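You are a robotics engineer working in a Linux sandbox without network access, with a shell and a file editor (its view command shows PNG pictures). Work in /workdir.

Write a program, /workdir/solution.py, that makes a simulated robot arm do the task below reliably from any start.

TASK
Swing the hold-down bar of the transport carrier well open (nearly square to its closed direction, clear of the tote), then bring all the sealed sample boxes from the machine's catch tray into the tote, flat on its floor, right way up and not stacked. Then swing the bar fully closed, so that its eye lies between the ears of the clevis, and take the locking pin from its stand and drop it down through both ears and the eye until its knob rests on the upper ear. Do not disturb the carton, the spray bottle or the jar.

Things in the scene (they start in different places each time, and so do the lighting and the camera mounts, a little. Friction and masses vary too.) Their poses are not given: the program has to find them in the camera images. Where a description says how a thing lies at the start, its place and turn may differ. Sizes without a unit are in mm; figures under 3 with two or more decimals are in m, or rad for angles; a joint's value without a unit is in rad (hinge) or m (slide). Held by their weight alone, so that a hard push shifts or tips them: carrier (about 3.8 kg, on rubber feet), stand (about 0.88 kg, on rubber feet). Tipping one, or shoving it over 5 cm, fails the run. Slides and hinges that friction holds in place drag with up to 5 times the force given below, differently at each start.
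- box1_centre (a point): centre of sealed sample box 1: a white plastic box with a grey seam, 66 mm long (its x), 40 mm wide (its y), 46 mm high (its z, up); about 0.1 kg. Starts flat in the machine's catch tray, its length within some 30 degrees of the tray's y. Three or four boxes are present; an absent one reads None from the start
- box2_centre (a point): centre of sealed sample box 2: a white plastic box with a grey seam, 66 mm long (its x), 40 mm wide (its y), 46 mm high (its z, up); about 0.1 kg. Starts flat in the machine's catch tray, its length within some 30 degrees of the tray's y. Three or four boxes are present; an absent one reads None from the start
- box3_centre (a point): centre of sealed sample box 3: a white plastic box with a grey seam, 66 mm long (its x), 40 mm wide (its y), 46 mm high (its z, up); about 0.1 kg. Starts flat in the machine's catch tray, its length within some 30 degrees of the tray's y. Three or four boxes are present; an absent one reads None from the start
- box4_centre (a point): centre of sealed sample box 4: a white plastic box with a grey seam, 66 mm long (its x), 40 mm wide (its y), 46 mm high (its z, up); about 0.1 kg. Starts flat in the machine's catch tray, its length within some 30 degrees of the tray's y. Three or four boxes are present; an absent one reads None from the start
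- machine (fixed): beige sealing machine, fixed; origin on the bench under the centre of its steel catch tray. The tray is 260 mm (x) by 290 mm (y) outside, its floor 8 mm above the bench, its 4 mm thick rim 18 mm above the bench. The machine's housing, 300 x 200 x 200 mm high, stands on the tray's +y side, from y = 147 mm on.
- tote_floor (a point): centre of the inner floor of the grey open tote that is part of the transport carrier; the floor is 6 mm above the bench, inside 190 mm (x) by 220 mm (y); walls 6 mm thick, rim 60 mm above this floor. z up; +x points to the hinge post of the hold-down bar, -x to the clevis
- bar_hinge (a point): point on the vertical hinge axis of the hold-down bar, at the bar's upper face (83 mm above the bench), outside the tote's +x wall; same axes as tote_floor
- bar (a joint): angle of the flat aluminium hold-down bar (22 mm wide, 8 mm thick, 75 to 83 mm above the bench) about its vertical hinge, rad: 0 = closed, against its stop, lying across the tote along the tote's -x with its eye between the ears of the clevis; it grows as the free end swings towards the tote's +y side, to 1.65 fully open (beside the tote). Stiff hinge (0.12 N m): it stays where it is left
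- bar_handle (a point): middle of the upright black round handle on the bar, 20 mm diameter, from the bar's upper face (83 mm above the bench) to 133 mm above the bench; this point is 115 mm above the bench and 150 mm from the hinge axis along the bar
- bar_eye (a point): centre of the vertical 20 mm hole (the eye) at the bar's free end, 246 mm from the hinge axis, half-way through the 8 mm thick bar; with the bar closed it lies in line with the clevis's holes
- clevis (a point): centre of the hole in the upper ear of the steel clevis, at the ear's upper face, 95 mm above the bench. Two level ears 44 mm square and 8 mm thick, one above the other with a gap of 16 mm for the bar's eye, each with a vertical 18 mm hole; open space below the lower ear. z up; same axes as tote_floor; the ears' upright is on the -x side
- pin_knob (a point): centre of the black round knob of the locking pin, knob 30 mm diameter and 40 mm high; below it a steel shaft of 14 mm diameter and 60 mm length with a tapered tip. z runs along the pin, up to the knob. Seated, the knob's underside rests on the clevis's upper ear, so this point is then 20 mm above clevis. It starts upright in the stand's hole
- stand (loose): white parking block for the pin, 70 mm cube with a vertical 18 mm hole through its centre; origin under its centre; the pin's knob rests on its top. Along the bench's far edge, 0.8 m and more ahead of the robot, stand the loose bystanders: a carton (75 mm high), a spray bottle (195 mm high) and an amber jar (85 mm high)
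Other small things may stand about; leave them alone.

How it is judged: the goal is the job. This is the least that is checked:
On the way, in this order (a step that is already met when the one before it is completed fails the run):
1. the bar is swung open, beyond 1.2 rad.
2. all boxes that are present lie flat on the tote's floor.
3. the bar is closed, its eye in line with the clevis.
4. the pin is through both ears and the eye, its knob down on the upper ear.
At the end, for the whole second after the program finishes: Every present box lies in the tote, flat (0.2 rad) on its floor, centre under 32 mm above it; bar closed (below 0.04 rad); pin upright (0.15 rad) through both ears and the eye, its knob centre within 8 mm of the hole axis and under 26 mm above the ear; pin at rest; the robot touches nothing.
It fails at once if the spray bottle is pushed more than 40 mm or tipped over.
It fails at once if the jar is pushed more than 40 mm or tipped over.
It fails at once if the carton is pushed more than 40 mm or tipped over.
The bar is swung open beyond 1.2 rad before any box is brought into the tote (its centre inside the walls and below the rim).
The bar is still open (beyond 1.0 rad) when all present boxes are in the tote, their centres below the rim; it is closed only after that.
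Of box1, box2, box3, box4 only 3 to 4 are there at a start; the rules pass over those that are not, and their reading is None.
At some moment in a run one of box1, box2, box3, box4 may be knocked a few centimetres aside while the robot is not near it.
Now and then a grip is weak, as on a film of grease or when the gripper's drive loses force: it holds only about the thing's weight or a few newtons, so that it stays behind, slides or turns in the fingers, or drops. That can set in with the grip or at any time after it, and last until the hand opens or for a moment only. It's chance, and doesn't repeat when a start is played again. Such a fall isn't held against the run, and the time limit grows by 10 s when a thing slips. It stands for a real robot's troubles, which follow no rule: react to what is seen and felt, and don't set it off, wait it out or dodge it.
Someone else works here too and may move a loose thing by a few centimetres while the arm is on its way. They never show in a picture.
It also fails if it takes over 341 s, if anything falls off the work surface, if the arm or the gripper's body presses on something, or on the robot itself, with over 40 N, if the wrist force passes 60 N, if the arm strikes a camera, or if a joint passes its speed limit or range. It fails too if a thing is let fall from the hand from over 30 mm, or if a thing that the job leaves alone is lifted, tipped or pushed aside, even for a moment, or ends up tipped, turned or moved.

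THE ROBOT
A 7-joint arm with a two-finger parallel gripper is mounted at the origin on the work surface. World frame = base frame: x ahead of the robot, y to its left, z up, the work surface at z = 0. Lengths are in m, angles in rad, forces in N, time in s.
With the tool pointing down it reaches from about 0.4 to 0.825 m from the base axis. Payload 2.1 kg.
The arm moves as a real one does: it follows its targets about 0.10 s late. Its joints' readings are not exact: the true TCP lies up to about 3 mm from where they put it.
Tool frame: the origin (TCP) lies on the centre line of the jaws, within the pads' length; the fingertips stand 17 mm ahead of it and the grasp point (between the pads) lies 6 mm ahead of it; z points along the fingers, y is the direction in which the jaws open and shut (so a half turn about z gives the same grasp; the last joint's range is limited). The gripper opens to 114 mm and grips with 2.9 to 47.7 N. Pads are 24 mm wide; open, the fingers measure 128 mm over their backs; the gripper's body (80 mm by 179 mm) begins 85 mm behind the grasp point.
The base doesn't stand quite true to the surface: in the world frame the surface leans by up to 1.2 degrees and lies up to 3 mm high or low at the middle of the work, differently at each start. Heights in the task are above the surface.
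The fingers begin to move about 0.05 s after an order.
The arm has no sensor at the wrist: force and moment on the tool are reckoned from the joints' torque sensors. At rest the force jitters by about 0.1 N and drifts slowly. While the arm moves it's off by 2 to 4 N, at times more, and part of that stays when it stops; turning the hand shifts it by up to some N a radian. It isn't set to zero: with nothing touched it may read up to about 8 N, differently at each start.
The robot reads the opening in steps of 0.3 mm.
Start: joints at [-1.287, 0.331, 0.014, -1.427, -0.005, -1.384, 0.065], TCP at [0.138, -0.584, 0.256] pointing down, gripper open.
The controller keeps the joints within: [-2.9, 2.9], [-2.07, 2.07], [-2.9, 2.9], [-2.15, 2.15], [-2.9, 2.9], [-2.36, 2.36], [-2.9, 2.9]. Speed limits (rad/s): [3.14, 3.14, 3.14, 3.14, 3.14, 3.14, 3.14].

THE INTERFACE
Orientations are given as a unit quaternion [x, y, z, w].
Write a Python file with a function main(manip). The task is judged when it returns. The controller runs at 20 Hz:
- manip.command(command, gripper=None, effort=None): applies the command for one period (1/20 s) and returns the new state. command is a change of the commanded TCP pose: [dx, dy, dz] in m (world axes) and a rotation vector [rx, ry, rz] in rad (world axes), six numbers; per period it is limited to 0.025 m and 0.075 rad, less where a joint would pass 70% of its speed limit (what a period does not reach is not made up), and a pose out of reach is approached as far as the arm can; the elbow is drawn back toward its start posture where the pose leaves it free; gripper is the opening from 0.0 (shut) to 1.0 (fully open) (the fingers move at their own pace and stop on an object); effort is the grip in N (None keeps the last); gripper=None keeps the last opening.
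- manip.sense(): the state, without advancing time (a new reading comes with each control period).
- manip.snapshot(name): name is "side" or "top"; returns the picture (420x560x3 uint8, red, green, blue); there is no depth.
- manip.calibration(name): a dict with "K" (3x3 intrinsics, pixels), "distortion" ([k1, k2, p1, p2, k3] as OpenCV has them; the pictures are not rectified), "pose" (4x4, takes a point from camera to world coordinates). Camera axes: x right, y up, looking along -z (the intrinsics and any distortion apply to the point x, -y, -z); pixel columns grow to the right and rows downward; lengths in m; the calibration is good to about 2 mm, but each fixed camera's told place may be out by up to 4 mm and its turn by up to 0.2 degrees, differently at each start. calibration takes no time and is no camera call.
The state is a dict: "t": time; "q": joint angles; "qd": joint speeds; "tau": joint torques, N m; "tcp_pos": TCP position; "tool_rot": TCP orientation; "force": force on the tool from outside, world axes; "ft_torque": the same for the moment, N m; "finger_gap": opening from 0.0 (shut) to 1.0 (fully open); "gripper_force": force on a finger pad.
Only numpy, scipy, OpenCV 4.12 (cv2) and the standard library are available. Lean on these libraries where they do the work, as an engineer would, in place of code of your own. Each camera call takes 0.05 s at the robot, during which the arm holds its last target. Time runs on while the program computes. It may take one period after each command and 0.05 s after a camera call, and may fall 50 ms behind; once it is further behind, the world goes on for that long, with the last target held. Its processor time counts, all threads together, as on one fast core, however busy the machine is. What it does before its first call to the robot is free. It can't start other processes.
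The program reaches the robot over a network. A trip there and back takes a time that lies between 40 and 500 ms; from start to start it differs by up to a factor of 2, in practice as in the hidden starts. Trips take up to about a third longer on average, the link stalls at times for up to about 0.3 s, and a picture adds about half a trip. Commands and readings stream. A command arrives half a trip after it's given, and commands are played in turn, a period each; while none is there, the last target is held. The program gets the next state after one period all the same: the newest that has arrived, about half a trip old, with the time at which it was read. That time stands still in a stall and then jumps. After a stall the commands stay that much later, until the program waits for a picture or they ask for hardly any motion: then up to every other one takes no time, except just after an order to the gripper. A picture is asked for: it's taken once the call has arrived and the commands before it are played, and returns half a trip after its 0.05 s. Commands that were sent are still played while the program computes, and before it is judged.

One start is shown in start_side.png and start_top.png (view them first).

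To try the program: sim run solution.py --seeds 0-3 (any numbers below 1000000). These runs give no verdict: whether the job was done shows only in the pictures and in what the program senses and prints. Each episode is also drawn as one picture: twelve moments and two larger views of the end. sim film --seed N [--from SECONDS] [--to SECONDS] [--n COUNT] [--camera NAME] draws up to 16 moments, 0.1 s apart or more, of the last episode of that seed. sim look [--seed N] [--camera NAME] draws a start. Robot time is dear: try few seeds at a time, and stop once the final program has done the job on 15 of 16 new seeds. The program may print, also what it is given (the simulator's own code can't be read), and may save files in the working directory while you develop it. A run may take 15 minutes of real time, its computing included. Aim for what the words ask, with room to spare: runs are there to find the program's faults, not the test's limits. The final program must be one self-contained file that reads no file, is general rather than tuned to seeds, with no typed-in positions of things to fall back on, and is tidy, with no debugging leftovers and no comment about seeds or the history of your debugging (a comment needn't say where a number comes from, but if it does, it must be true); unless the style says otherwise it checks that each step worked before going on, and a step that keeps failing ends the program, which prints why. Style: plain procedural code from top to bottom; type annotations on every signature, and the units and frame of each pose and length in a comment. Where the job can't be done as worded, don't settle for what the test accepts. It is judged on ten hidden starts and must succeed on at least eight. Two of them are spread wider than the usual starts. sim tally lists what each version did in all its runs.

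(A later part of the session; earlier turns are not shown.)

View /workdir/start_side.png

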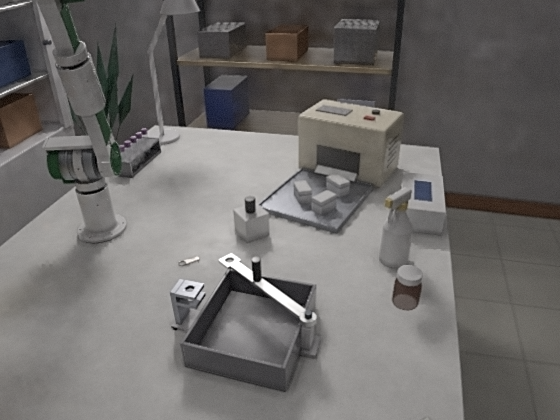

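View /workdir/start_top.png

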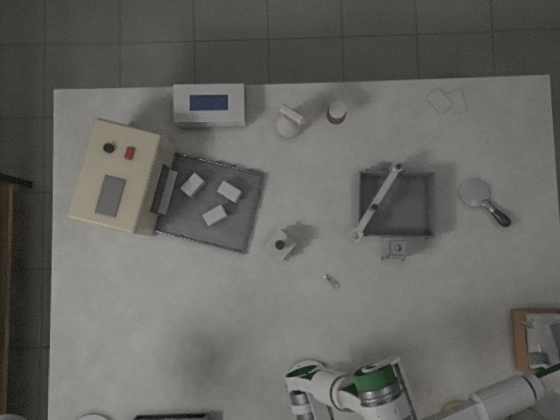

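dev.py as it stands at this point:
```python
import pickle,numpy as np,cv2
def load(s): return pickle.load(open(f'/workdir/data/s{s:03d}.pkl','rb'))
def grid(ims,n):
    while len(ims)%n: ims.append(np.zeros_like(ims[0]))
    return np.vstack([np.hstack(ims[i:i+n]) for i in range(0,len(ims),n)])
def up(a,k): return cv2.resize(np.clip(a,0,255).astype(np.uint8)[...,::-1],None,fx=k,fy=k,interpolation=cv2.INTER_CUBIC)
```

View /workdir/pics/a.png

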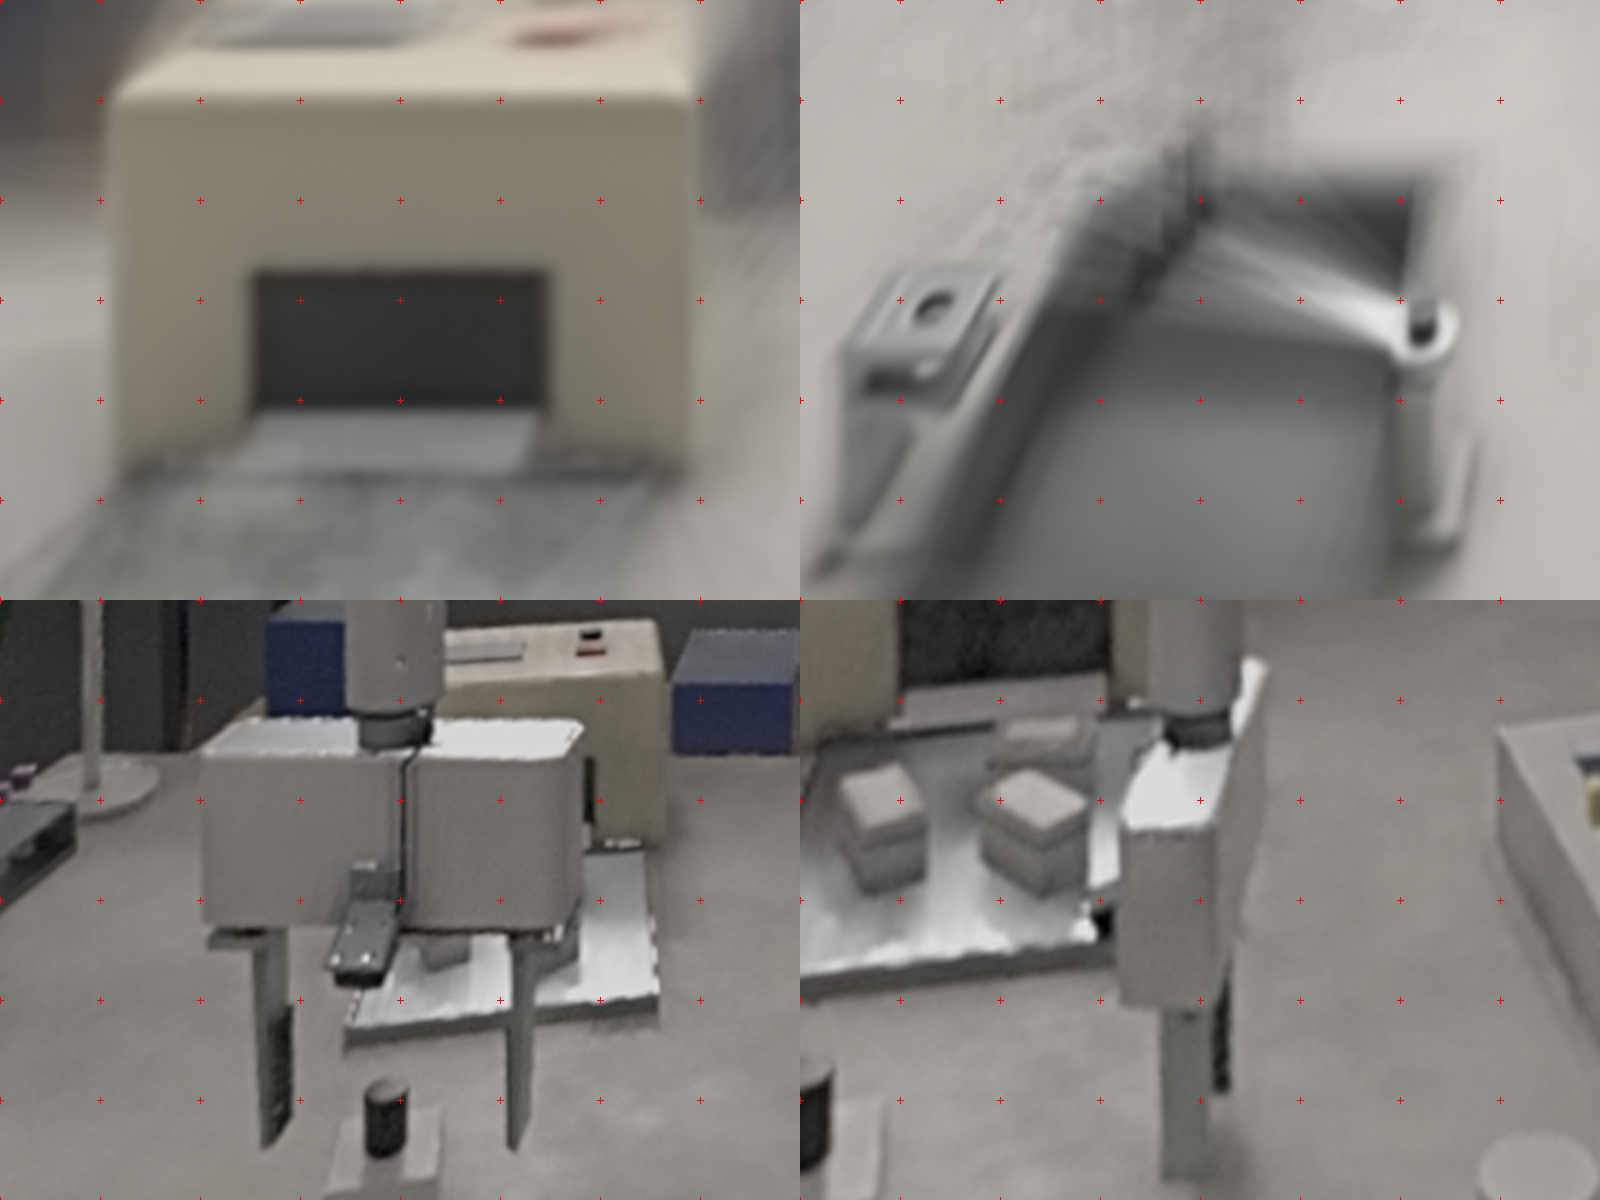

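```bash
cd /workdir; cat > part1.py <<'E'
"""Open the carrier's bar, move the sample boxes into the tote, close the bar and pin it.

Units are m, rad, N and s; px where it says so.
Frames:
  world    the robot's base frame
  bench    nearly the world frame, but with z = 0 on the (slightly leaning) bench
  carrier  on the bench under the centre of the tote, +x towards the hinge post
  machine  on the bench under the centre of the catch tray, +y towards the housing
  tool     as the robot defines it; seen from above, the jaws move square to its x
A "pose" is (x, y, yaw) in the bench frame. A "hand pose" is (x, y, z, yaw) of the TCP in the
bench frame with the fingers pointing down; its yaw is the heading of the tool's x.
"""
from typing import Any, Callable

import cv2
import numpy as np
from scipy.optimize import least_squares
from scipy.spatial.transform import Rotation

Array = np.ndarray

# Sizes, m; heights are above the bench.
BOX_LENGTH, BOX_WIDTH, BOX_HEIGHT = 0.066, 0.040, 0.046
TRAY_FLOOR, TOTE_FLOOR, TOTE_RIM = 0.008, 0.006, 0.066
BAR_TOP, HANDLE_TOP, CLEVIS_TOP, STAND_TOP, KNOB_TOP = 0.083, 0.133, 0.095, 0.070, 0.110
HANDLE_ARM, HANDLE_WIDTH, KNOB_WIDTH, SHAFT_LENGTH = 0.150, 0.020, 0.030, 0.060
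HINGE_X, CLEVIS_X = 0.113, -0.133  # m, carrier frame


# ---------------------------------------------------------------- geometry

def transform(poses: Array, points: Array) -> Array:
    """Bench-frame places (..., *points.shape) of points (m, own frame) of a thing at each pose."""
    poses, points = np.asarray(poses), np.asarray(points)
    x, y, yaw = (poses[..., i].reshape(poses.shape[:-1] + (1,) * (points.ndim - 1)) for i in range(3))
    cos, sin = np.cos(yaw), np.sin(yaw)
    axes = [x + cos * points[..., 0] - sin * points[..., 1], y + sin * points[..., 0] + cos * points[..., 1]]
    if points.shape[-1] == 3:
        axes.append(np.broadcast_to(points[..., 2], axes[0].shape))
    return np.stack(axes, -1)


def to_local(pose: Array, points: Array) -> Array:
    """Bench-frame points (x, y in m) in the frame of the thing at pose."""
    cos, sin = np.cos(pose[2]), np.sin(pose[2])
    return (points[..., :2] - pose[:2]) @ np.array([[cos, -sin], [sin, cos]])


def compose(pose: Array, local: Array) -> Array:
    """Bench-frame poses of poses (..., 3) given in the frame of the thing at pose."""
    local = np.asarray(local, float)
    return np.concatenate([transform(pose, local[..., :2]), local[..., 2:] + pose[2]], -1)


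def grid(*axes: Any) -> Array:
    """All combinations of the axes' values, one to a row."""
    return np.stack(np.meshgrid(*axes, indexing="ij"), -1).reshape(-1, len(axes))


def rigid(change: Array) -> Array:
    """4x4 matrix of a shift change[:3] (m) and a rotation vector change[3:] (rad)."""
    matrix = np.eye(4)
    matrix[:3, :3] = Rotation.from_rotvec(change[3:]).as_matrix()
    matrix[:3, 3] = change[:3]
    return matrix


def bar_pose(carrier: Array, angle: Any) -> Array:
    """Pose of the bar at a hinge angle (rad): origin on the hinge, its free end along -x."""
    angle = np.asarray(angle, float)
    return compose(carrier, np.stack([HINGE_X + 0 * angle, 0 * angle, -angle], -1))


def handle_place(carrier: Array, angle: Any) -> Array:
    """(x, y) of the handle's axis (m, bench frame) at a hinge angle (rad)."""
    return transform(bar_pose(carrier, angle), np.array([-HANDLE_ARM, 0.0]))


# ---------------------------------------------------------------- edge models
# A model is an array with a row for each short straight edge, in m in the thing's own frame:
# start (3), end (3), normal of the face that must be turned to the camera (3), and the contrast:
# +1 if the picture is brighter on the edge's left, -1 if darker, 0 if it may be either.

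UP = (0.0, 0.0, 1.0)


def line(start: tuple, end: tuple, contrast: int, pieces: int = 1, face: tuple = UP) -> Array:
    """Model of a straight edge from start to end (m, own frame)."""
    points = np.linspace(start, end, pieces + 1)
    return np.array([[*a, *b, *face, contrast] for a, b in zip(points, points[1:])])


def rectangle(centre: tuple, size: tuple, contrast: int, pieces: int = 1, on_walls: bool = False) -> Array:
    """Model of a level rectangle (m, own frame); left is inside, or above if it runs on walls."""
    corners = [np.add(centre, (i * size[0] / 2, j * size[1] / 2, 0)) for i, j in ((1, -1), (1, 1), (-1, 1), (-1, -1))]
    walls = ((1, 0, 0), (0, 1, 0), (-1, 0, 0), (0, -1, 0))
    return np.vstack([line(corners[i], corners[(i + 1) % 4], contrast, pieces, walls[i] if on_walls else UP)
                      for i in range(4)])


def circle(centre: tuple, diameter: float, contrast: int) -> Array:
    """Model of a level circle (m, own frame); left is inside."""
    turns = np.linspace(0, 2 * np.pi, 9)
    points = np.add(centre, 0.52 * diameter * np.stack([np.cos(turns), np.sin(turns), 0 * turns], 1))
    return np.vstack([line(a, b, contrast) for a, b in zip(points, points[1:])])


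def dark_post(diameter: float, bottom: float, top: float) -> dict:
    """Models, by camera, of an upright black cylinder (m) whose +x faces the side camera."""
    radius = diameter / 2
    lid, foot = circle((0, 0, top), diameter, -1), circle((0, 0, bottom), diameter, -1)
    return {"top": lid,
            "side": np.vstack([lid[3:5], foot[[0, 7]], line((0, radius, bottom), (0, radius, top), -1, 2),
                               line((0, -radius, top), (0, -radius, bottom), -1, 2)])}


def box_models(floor: float, size: tuple = (BOX_LENGTH, BOX_WIDTH, BOX_HEIGHT)) -> dict:
    """Models, by camera, of a box of size (x, y, z in m) lying at a height of floor (m)."""
    top = floor + size[2]
    lid = rectangle((0, 0, top), size, 1, 2)
    return {"top": np.vstack([lid, rectangle((0, 0, top), size, 0, 2)]),
            "side": np.vstack([rectangle((0, 0, top), size, 0, 2), rectangle((0, 0, top), size, 1, 2, True),
                               rectangle((0, 0, floor), size, 0, 2, True)])}


def for_both(model: Array) -> dict:
    """The same model for both cameras."""
    return {"top": model, "side": model}


TOTE_OUTLINE = {"top": rectangle((0, 0, 0.05), (0.202, 0.232), -1, 2)}
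CARRIER = for_both(np.vstack([
    rectangle((0, 0, TOTE_RIM), (0.202, 0.232), 0, 4),
    rectangle((0, 0, TOTE_RIM), (0.190, 0.220), -1, 4),
    rectangle((0, 0, 0), (0.202, 0.232), -1, 4, True),
    rectangle((CLEVIS_X - 0.006, 0, CLEVIS_TOP), (0.056, 0.044), 0, 2),
    circle((CLEVIS_X, 0, CLEVIS_TOP), 0.018, -1)]))
CARRIER["top"] = np.vstack([CARRIER["top"], circle((HINGE_X, 0, 0.092), 0.016, -1)])
BAR = for_both(np.vstack([line((-0.21, -0.011, BAR_TOP), (-0.03, -0.011, BAR_TOP), 0, 5),
                          line((-0.03, 0.011, BAR_TOP), (-0.21, 0.011, BAR_TOP), 0, 5)]))
HANDLE = dark_post(HANDLE_WIDTH, BAR_TOP, HANDLE_TOP)
KNOB = dark_post(KNOB_WIDTH, STAND_TOP, KNOB_TOP)
FRONT = (0.0, -1.0, 0.0)
MACHINE = for_both(np.vstack([
    rectangle((0, 0.247, 0.198), (0.294, 0.194), 0, 3),
    rectangle((-0.060, 0.237, 0.203), (0.110, 0.060), -1, 2),
    rectangle((0, 0, 0.018), (0.260, 0.290), 0, 3)[[0, 1, 2, 6, 7, 8, 9, 10, 11]],
    line((0.075, 0.146, 0.115), (-0.075, 0.146, 0.115), -1, 3, FRONT),
    line((0.075, 0.146, 0.050), (0.075, 0.146, 0.115), -1, 2, FRONT),
    line((-0.075, 0.146, 0.115), (-0.075, 0.146, 0.050), -1, 2, FRONT)]))


# ---------------------------------------------------------------- pictures and model fitting

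SHARP, BLURRED = 0.6, 1.5  # px, smoothing for fine fits and for coarse searches


def make_view(camera: dict, frames: list) -> dict:
    """The camera with its frames averaged and undistorted, and their log-brightness gradients."""
    rgb = cv2.undistort(np.mean(frames, 0).astype(np.float32), camera["K"], camera["distortion"])
    valid = cv2.erode((rgb.sum(2) > 0).astype(np.uint8), np.ones((9, 9), np.uint8), borderValue=0)
    brightness = np.log(rgb.mean(2) + 15)
    view = dict(camera, rgb=rgb, brightness=brightness)
    for blur in (SHARP, BLURRED):
        smooth = cv2.GaussianBlur(brightness, (0, 0), blur)
        scale = valid[..., None] * np.float32(np.hypot(blur, 1) / 8)
        view[blur] = np.dstack([cv2.Sobel(smooth, -1, 1, 0), cv2.Sobel(smooth, -1, 0, 1)]) * scale
    return view


def project(camera: dict, points: Array) -> Array:
    """Undistorted pixels of points (m, bench frame); camera["pose"] takes OpenCV axes to the bench."""
    matrix = np.vstack([camera["K"] @ np.linalg.inv(camera["pose"])[:3]])
    return cv2.perspectiveTransform(points.reshape(1, -1, 3), matrix).reshape(points.shape[:-1] + (2,))


def sample(image: Array, pixels: Array) -> Array:
    """The image's values at pixels (rows, ..., 2)."""
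    flat = pixels.reshape(len(pixels), -1, 2).astype(np.float32)
    return cv2.remap(image, flat, None, cv2.INTER_LINEAR).reshape(pixels.shape[:-1] + image.shape[2:])


def edge_pixels(camera: dict, model: Array, poses: Array) -> tuple[Array, Array, Array]:
    """For each pose and edge: its two ends (px), its unit left normal, and whether it is in sight."""
    model, poses = model.astype(np.float32), poses.astype(np.float32)
    points = transform(poses, model[:, :6].reshape(-1, 2, 3))
    ends = project(camera, points)
    along = ends[:, :, 1] - ends[:, :, 0]
    left = np.stack([along[..., 1], -along[..., 0]], -1) / np.hypot(along[..., :1], along[..., 1:])
    ray = camera["pose"][:3, 3].astype(np.float32) - points[:, :, 0]
    faces = transform(poses * np.float32([0, 0, 1]), model[:, 6:9])
    return ends, left, np.einsum("pei,pei->pe", faces, ray) > 0.15


def edge_strength(gradients: Array, model: Array, ends: Array, left: Array) -> Array:
    """How well the picture shows each edge at ends (px), from 0 to 1."""
    gradient = sum(sample(gradients, ends[:, :, 0] * (1 - u) + ends[:, :, 1] * u) for u in (1 / 6, 1 / 2, 5 / 6)) / 3
    across = gradient[..., 0] * left[..., 0] + gradient[..., 1] * left[..., 1]
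    along = gradient[..., 0] * left[..., 1] - gradient[..., 1] * left[..., 0]
    contrast = model[:, 9].astype(np.float32)
    strength = np.maximum(np.where(contrast == 0, np.abs(across), across * contrast) - 0.5 * np.abs(along), 0)
    return strength / (strength + 0.06)


def match(views: dict, models: dict, poses: Array, blur: float = SHARP) -> Array:
    """Score from 0 to 1 of each pose, averaged over the cameras that have a view and a model."""
    names = [name for name in views if name in models]
    scores = np.zeros(len(poses))
    for name in names:
        for first in range(0, len(poses), 2000):
            ends, left, seen = edge_pixels(views[name], models[name], poses[first:first + 2000])
            strength = edge_strength(views[name][blur], models[name], ends, left)
            scores[first:first + 2000] += (strength * seen).sum(1) / seen.sum(1)
    return scores / len(names)


def refine(views: dict, models: dict, pose: Array, step: float, turn: float) -> tuple[Array, float]:
    """Best pose near pose and its score, by a shrinking search that starts at step (m), turn (rad)."""
    steps = np.arange(-2, 3)
    offsets = grid(steps * step, steps * step, steps * turn if turn else [0.0])
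    for shrink, blur in ((1, BLURRED), (2, SHARP), (4, SHARP), (8, SHARP)):
        poses = pose + offsets / shrink
        scores = match(views, models, poses, blur)
        pose = poses[scores.argmax()]
    return pose, float(scores.max())


def peaks(poses: Array, scores: Array, count: int, spacing: float) -> list:
    """The best poses, at least spacing (m) apart."""
    found = []
    while len(found) < count and len(poses):
        found.append(poses[scores.argmax()])
        far = np.linalg.norm(poses[:, :2] - found[-1][:2], axis=1) > spacing
        poses, scores = poses[far], scores[far]
    return found


def search(views: dict, coarse: dict, fine: dict, poses: Array, count: int, turn: float) -> list:
    """(pose, score) of the best count places among poses, refined and best first; turn in rad."""
    starts = peaks(poses, match(views, coarse, poses, BLURRED), count, 0.012)
    return sorted((refine(views, fine, start, 0.003, turn) for start in starts), key=lambda fit: -fit[1])


def workspace(step: float, yaws: Any) -> Array:
    """Poses, step (m) apart, all over the bench in front of the arm."""
    poses = grid(np.arange(0.25, 0.85, step), np.arange(-0.6, 0.6, step), yaws)
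    return poses[np.linalg.norm(poses[:, :2], axis=1) < 0.85]


def facing_side_camera(views: dict, places: Array) -> Array:
    """Poses at places (x, y in m, bench frame) whose +x faces the side camera."""
    towards = views["side"]["pose"][:2, 3] - places[..., :2]
    return np.concatenate([places[..., :2], np.arctan2(towards[..., 1:], towards[..., :1])], -1)


# ---------------------------------------------------------------- finding things

def find_carrier(views: dict) -> Array:
    """Pose of the carrier in the top view."""
    top = {"top": views["top"]}
    poses = workspace(0.011, np.arange(-0.8, 0.81, 0.115))
    return search(top, TOTE_OUTLINE, CARRIER, poses, 6, 0.03)[0][0]


def find_machine(views: dict) -> Array:
    """Pose of the machine in the top view, among the poses that put its housing on beige."""
    top = {"top": views["top"]}
    rgb = cv2.GaussianBlur(views["top"]["rgb"], (0, 0), 1)
    warmth = (rgb[..., 0] - rgb[..., 2]) / (rgb.mean(2) + 15)
    beige = np.clip((warmth - np.median(warmth[100:-100, 100:-100])) / 0.12, 0, 1)
    lid = grid(np.linspace(-0.14, 0.14, 4), np.linspace(0.157, 0.337, 3), [0.2])
    poses = workspace(0.01, np.arange(-1.0, 1.01, 0.07))
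    cover = np.concatenate([sample(beige, project(views["top"], transform(part, lid))).mean(1)
                            for part in np.array_split(poses, 20)])
    return search(top, MACHINE, MACHINE, poses[np.argsort(-cover)[:5000]], 6, 0.02)[0][0]


def measure_edges(view: dict, model: Array, pose: Array) -> tuple:
    """The model's visible edges: midpoints (m, own frame), where they are seen (px), normals, weights."""
    ends, left, seen = edge_pixels(view, model, pose[None])
    shifts = np.linspace(-2, 2, 33)
    strength = edge_strength(view[SHARP], model, ends + shifts[:, None, None, None] * left[:, :, None], left)
    best = (strength * (1 - 0.08 * shifts[:, None] ** 2)).argmax(0)
    middles = (model[:, :3] + model[:, 3:6]) / 2
    pixels = project(view, transform(pose, middles)) + shifts[best, None] * left[0]
    return middles, pixels, left[0], strength.max(0) * seen[0]


def survey(views: dict) -> tuple[dict, Array, Array, Array]:
    """Fit the bench's lean and the cameras' errors, within their tolerances, to carrier and machine.

    Takes views posed in the world frame. Returns the cameras posed in the bench frame, the 4x4
    matrix from bench to world, and the poses of the carrier and of the machine.
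    """
    starts = [find_carrier(views), find_machine(views)]
    sightings = []
    for thing, models in enumerate((CARRIER, MACHINE)):
        near = starts[thing] + grid(np.arange(-0.021, 0.022, 0.003), np.arange(-0.036, 0.037, 0.004), [-0.04, 0, 0.04])
        side_pose = search({"side": views["side"]}, models, models, near, 2, 0.015)[0][0]
        for name, pose in (("top", starts[thing]), ("side", side_pose)):
            sightings.append((name, thing, *measure_edges(views[name], models[name], pose)))
    middle = rigid(np.array([*(starts[0][:2] + starts[1][:2]) / 2, 0, 0, 0, 0]))
    spread = np.array(([0.0025] * 3 + [0.002] * 3) * 2 + [0.002, 0.01, 0.01])

    def unpack(values: Array) -> tuple[dict, Array, Array]:
        errors = values[:15] * spread
        bench = middle @ rigid(np.array([0, 0, *errors[12:], 0])) @ np.linalg.inv(middle)
        cameras = {name: {"K": views[name]["K"], "distortion": views[name]["distortion"],
                          "pose": np.linalg.inv(bench) @ views[name]["pose"] @ rigid(errors[6 * i:6 * i + 6])}
                   for i, name in enumerate(("top", "side"))}
        return cameras, bench, starts + values[15:].reshape(2, 3) * 0.01

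    def residuals(values: Array) -> Array:
        cameras, _, poses = unpack(values)
        parts = [values[:15]]
        for name, thing, middles, pixels, normals, weights in sightings:
            miss = ((project(cameras[name], transform(poses[thing], middles)) - pixels) * normals).sum(1)
            parts.append(1.5 * weights * miss / (1 + miss ** 2) ** 0.25)
        return np.concatenate(parts)

    cameras, bench, poses = unpack(least_squares(residuals, np.zeros(21), max_nfev=30).x)
    return cameras, bench, poses[0], poses[1]


def find_bar(views: dict, carrier: Array) -> float:
    """Hinge angle of the bar, rad."""
    angles = np.arange(-0.05, 1.72, 0.005)
    handles = facing_side_camera(views, handle_place(carrier, angles))
    return float(angles[(match(views, BAR, bar_pose(carrier, angles)) + match(views, HANDLE, handles)).argmax()])


def find_knob(views: dict, places: Array) -> tuple[Array, float]:
    """Best place (x, y in m, bench frame) among places for the knob on its stand, and its score."""
    pose, score = search(views, KNOB, KNOB, facing_side_camera(views, places), 5, 0.0)[0]
    return pose[:2], score


def boxes_overlap(first: Array, second: Array) -> bool:
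    """Whether boxes at the two poses would reach well into each other."""
    core = (BOX_LENGTH - 0.01, BOX_WIDTH - 0.01)
    shapes = [((1000 * x, 1000 * y), (1000 * core[0], 1000 * core[1]), np.degrees(yaw)) for x, y, yaw in (first, second)]
    return cv2.rotatedRectangleIntersection(*shapes)[0] != cv2.INTERSECT_NONE


def find_boxes(views: dict, frame: Array, reach: tuple, floor: float) -> list:
    """(pose, score), best first, of possible boxes on floor (m) within +-reach (m) of the pose frame."""
    models = box_models(floor)
    poses = compose(frame, grid(np.arange(-reach[0], reach[0], 0.005), np.arange(-reach[1], reach[1], 0.005),
                                np.arange(0, np.pi, np.pi / 12)))
    coarse = {name: model[:8] for name, model in models.items()}
    poses = poses[np.argsort(-match({"top": views["top"]}, coarse, poses, BLURRED))[:6000]]
    found = []
    for pose, score in search(views, models, models, poses, 16, 0.08):
        if not any(boxes_overlap(pose, other) for other, _ in found):
            found.append((pose, score))
    return found
E
cat > t3.py <<'E'
import time,sys
from part1 import *
from dev import load,up,pickle
import dev
cv2.setNumThreads(1)
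def draw(img,v,model,pose,k,col=(0,0,255),o=(0,0)):
    e,l,w=edge_pixels(v,model,np.array([pose]))
    for (a,b),ww in zip(e[0],w[0]):
        if ww>0: cv2.line(img,tuple(np.int32(((a-o+.5)*k-.5)*16)),tuple(np.int32(((b-o+.5)*k-.5)*16)),col,1,cv2.LINE_AA,4)
def crop(v,p,w,h,k,items):
    o=np.int32(project(v,np.array(p,float))-[w//2,h//2]); a=cv2.getRectSubPix(np.clip(v['rgb']*1.3,0,255).astype(np.uint8),(w,h),(o[0]+(w-1)/2,o[1]+(h-1)/2)); a=up(a,k)
    for m,pose,col in items: draw(a,v,m,pose,k,col,o)
    return a
def one(s):
    d=load(s); t=time.process_time()
    cams={n:dict(K=d['cal_'+n]['K'],distortion=d['cal_'+n]['distortion'],pose=d['cal_'+n]['pose']@np.diag([1,-1,-1,1])) for n in('top','side')}
    V={n:make_view(cams[n],d[n]) for n in cams}
    cams,bench,car,mac=survey(V); t1=time.process_time()
    V={n:make_view(cams[n],d[n]) for n in cams}
    a=find_bar(V,car); kn,ks=find_knob(V,workspace(.005,[0])); t2=time.process_time()
    B=find_boxes(V,mac,(.11,.125),TRAY_FLOOR); t3=time.process_time()
    print(s,'tilt',np.round(np.degrees(Rotation.from_matrix(bench[:3,:3]).as_rotvec()[:2]),1),'car %.2f mac %.2f bar %.2f knob %.2f'%(match(V,CARRIER,car[None])[0],match(V,MACHINE,mac[None])[0],a,ks),np.round(kn,3),[round(b[1],2) for b in B[:6]],'ymax %.3f'%max(to_local(mac,b[0])[1] for b in B[:3]),'t %.1f %.1f %.1f'%(t1-t,t2-t1,t3-t2))
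    bm=box_models(TRAY_FLOOR)
    im=np.hstack([crop(V[n],[*mac[:2],.03],150,110,3,[(bm[n],b[0],(0,0,255) if i<3 else (0,255,255) if i==3 else (255,0,0)) for i,b in enumerate(B[:5])]) for n in V])
    im2=np.hstack([crop(V[n],[car[0]-.02,car[1]+.08,.05],225,165,2,[(CARRIER[n],car,(0,0,255)),(BAR[n],bar_pose(car,a),(0,255,0)),(HANDLE[n],facing_side_camera(V,handle_place(car,a)),(0,255,0)),(KNOB[n],facing_side_camera(V,kn),(0,255,0))]) for n in V])
    cv2.putText(im,str(s),(5,20),0,.7,(0,255,255),2)
    return im,im2,(cams,bench,car,mac,a,kn,B)
if __name__=='__main__':
    from multiprocessing import Pool
    R=Pool(4).map(one,range(36),1)
    pickle.dump([r[2] for r in R],open('data/fit2.pkl','wb'))
    for k in range(3): cv2.imwrite(f'pics/a{k}.png',dev.grid([r[0] for r in R[k*12:k*12+12]],2)); cv2.imwrite(f'pics/b{k}.png',dev.grid([r[1] for r in R[k*12:k*12+12]],2))
E
OMP_NUM_THREADS=1 OPENBLAS_NUM_THREADS=1 python3 t3.py | sort -n
```

View /workdir/pics/a0.png

View /workdir/pics/b0.png

```text
0 tilt [0.4 0.2] car 0.60 mac 0.65 bar 0.38 knob 0.80 [ 0.457 -0.021] [0.73, 0.71, 0.55] ymax 0.039 t 0.9 0.2 0.4
1 tilt [-0.   0.5] car 0.62 mac 0.64 bar 0.37 knob 0.78 [0.43  0.044] [0.73, 0.7, 0.65, 0.4, 0.39] ymax 0.040 t 0.9 0.2 0.4
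2 tilt [ 0.5 -0.2] car 0.59 mac 0.66 bar 0.24 knob 0.84 [ 0.437 -0.025] [0.73, 0.71, 0.62, 0.62] ymax 0.021 t 0.9 0.2 0.4
3 tilt [-0.1 -0.4] car 0.52 mac 0.68 bar 0.46 knob 0.81 [ 0.441 -0.029] [0.77, 0.67, 0.58] ymax 0.078 t 1.0 0.3 0.4
4 tilt [0.  0.4] car 0.58 mac 0.66 bar 0.53 knob 0.74 [0.422 0.064] [0.71, 0.7, 0.69, 0.37] ymax 0.024 t 1.3 0.2 0.3
5 tilt [ 0.9 -0.1] car 0.58 mac 0.64 bar 0.12 knob 0.76 [ 0.532 -0.029] [0.77, 0.74, 0.72] ymax 0.064 t 1.3 0.2 0.3
6 tilt [-0.   0.3] car 0.60 mac 0.65 bar 0.44 knob 0.80 [0.437 0.092] [0.7, 0.7, 0.68, 0.63] ymax 0.070 t 1.2 0.2 0.3
7 tilt [ 0.5 -0.3] car 0.61 mac 0.65 bar 0.50 knob 0.82 [0.429 0.031] [0.75, 0.69, 0.6] ymax 0.069 t 1.1 0.2 0.3
8 tilt [-0.2  0.1] car 0.55 mac 0.63 bar 0.15 knob 0.79 [ 0.437 -0.088] [0.72, 0.68, 0.61, 0.6] ymax 0.035 t 0.9 0.3 0.3
9 tilt [-0.1  0.3] car 0.60 mac 0.65 bar 0.12 knob 0.81 [0.416 0.074] [0.68, 0.64, 0.63, 0.47] ymax 0.036 t 0.8 0.3 0.3
10 tilt [0.3 0.5] car 0.53 mac 0.63 bar 0.31 knob 0.76 [0.448 0.089] [0.73, 0.69, 0.56, 0.35] ymax 0.055 t 0.9 0.3 0.4
11 tilt [-0.2 -0.2] car 0.58 mac 0.65 bar 0.58 knob 0.77 [0.496 0.023] [0.67, 0.64, 0.64, 0.42] ymax 0.025 t 0.8 0.3 0.3
12 tilt [-0.4 -0.4] car 0.62 mac 0.65 bar 0.54 knob 0.84 [0.542 0.115] [0.67, 0.66, 0.6, 0.36] ymax 0.046 t 1.2 0.3 0.3
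13 tilt [0.3 0.4] car 0.57 mac 0.61 bar 0.55 knob 0.82 [0.441 0.013] [0.63, 0.61, 0.6, 0.36] ymax 0.045 t 1.2 0.2 0.3
14 tilt [-0.4 -0.2] car 0.61 mac 0.68 bar 0.33 knob 0.85 [ 0.465 -0.022] [0.7, 0.7, 0.68, 0.61] ymax 0.063 t 1.0 0.2 0.3
15 tilt [ 0.5 -0.1] car 0.62 mac 0.61 bar 0.32 knob 0.79 [ 0.496 -0.017] [0.63, 0.6, 0.6, 0.39, 0.37, 0.35] ymax 0.069 t 0.8 0.2 0.3
16 tilt [-0.4  0.1] car 0.64 mac 0.66 bar 0.14 knob 0.81 [0.459 0.029] [0.74, 0.74, 0.73, 0.37] ymax 0.054 t 0.7 0.2 0.4
17 tilt [ 0.6 -0.1] car 0.59 mac 0.64 bar 0.47 knob 0.80 [ 0.423 -0.046] [0.75, 0.71, 0.68, 0.36] ymax 0.060 t 0.7 0.3 0.4
18 tilt [ 0.3 -0.4] car 0.61 mac 0.63 bar 0.33 knob 0.81 [0.483 0.084] [0.8, 0.74, 0.66, 0.62] ymax 0.054 t 0.7 0.3 0.4
19 tilt [ 0.4 -0.3] car 0.62 mac 0.67 bar 0.26 knob 0.81 [0.462 0.09 ] [0.65, 0.63, 0.58] ymax 0.082 t 0.9 0.4 0.4
20 tilt [-0.9 -0.3] car 0.58 mac 0.69 bar 0.44 knob 0.82 [ 0.457 -0.002] [0.75, 0.71, 0.58, 0.56] ymax 0.055 t 1.1 0.3 0.3
21 tilt [-0.4  0.6] car 0.60 mac 0.65 bar 0.57 knob 0.75 [0.54  0.032] [0.67, 0.63, 0.59, 0.55] ymax 0.069 t 1.2 0.3 0.3
22 tilt [-0.3  0.3] car 0.60 mac 0.62 bar 0.13 knob 0.79 [0.437 0.035] [0.72, 0.68, 0.68, 0.58] ymax 0.042 t 1.0 0.2 0.3
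23 tilt [-0.5  0. ] car 0.53 mac 0.66 bar 0.46 knob 0.74 [0.417 0.146] [0.74, 0.72, 0.54, 0.51] ymax 0.053 t 0.9 0.2 0.3
24 tilt [ 0.5 -0.3] car 0.54 mac 0.68 bar 0.45 knob 0.78 [0.448 0.151] [0.72, 0.69, 0.61, 0.6, 0.42] ymax 0.062 t 0.9 0.3 0.4
25 tilt [-0.3  0.6] car 0.57 mac 0.59 bar 0.16 knob 0.80 [0.424 0.119] [0.72, 0.7, 0.6, 0.41] ymax 0.061 t 1.0 0.3 0.4
26 tilt [-0.2  0.2] car 0.59 mac 0.66 bar 0.36 knob 0.83 [0.419 0.065] [0.72, 0.69, 0.62] ymax 0.051 t 1.0 0.3 0.4
27 tilt [ 0.3 -0.3] car 0.59 mac 0.61 bar 0.24 knob 0.77 [0.471 0.008] [0.68, 0.65, 0.65, 0.62] ymax 0.050 t 0.8 0.3 0.4
28 tilt [-0.1 -0.3] car 0.61 mac 0.60 bar 0.37 knob 0.74 [ 0.452 -0.001] [0.66, 0.63, 0.61, 0.58] ymax 0.042 t 1.3 0.3 0.3
29 tilt [-1.   0.4] car 0.56 mac 0.68 bar 0.12 knob 0.81 [0.442 0.055] [0.68, 0.68, 0.63] ymax 0.039 t 1.2 0.2 0.3
30 tilt [-0.5 -0.4] car 0.59 mac 0.61 bar 0.29 knob 0.75 [0.431 0.029] [0.73, 0.71, 0.62, 0.34] ymax 0.057 t 1.1 0.2 0.3
31 tilt [ 0.  -0.3] car 0.56 mac 0.68 bar 0.59 knob 0.81 [0.459 0.015] [0.75, 0.73, 0.62, 0.48] ymax 0.056 t 1.1 0.3 0.3
32 tilt [ 0.1 -0.2] car 0.54 mac 0.64 bar 0.50 knob 0.73 [0.473 0.13 ] [0.73, 0.68, 0.6, 0.58, 0.45] ymax 0.049 t 0.8 0.3 0.4
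33 tilt [-0.3  0.6] car 0.55 mac 0.66 bar 0.21 knob 0.79 [0.432 0.035] [0.73, 0.66, 0.63, 0.59, 0.39] ymax 0.070 t 1.0 0.3 0.4
34 tilt [-0.   0.1] car 0.59 mac 0.62 bar 0.36 knob 0.70 [0.443 0.008] [0.7, 0.64, 0.62, 0.6] ymax 0.072 t 1.0 0.3 0.4
35 tilt [0.2 0.1] car 0.56 mac 0.63 bar 0.50 knob 0.79 [0.415 0.161] [0.71, 0.7, 0.6, 0.59] ymax 0.066 t 0.9 0.3 0.4
```

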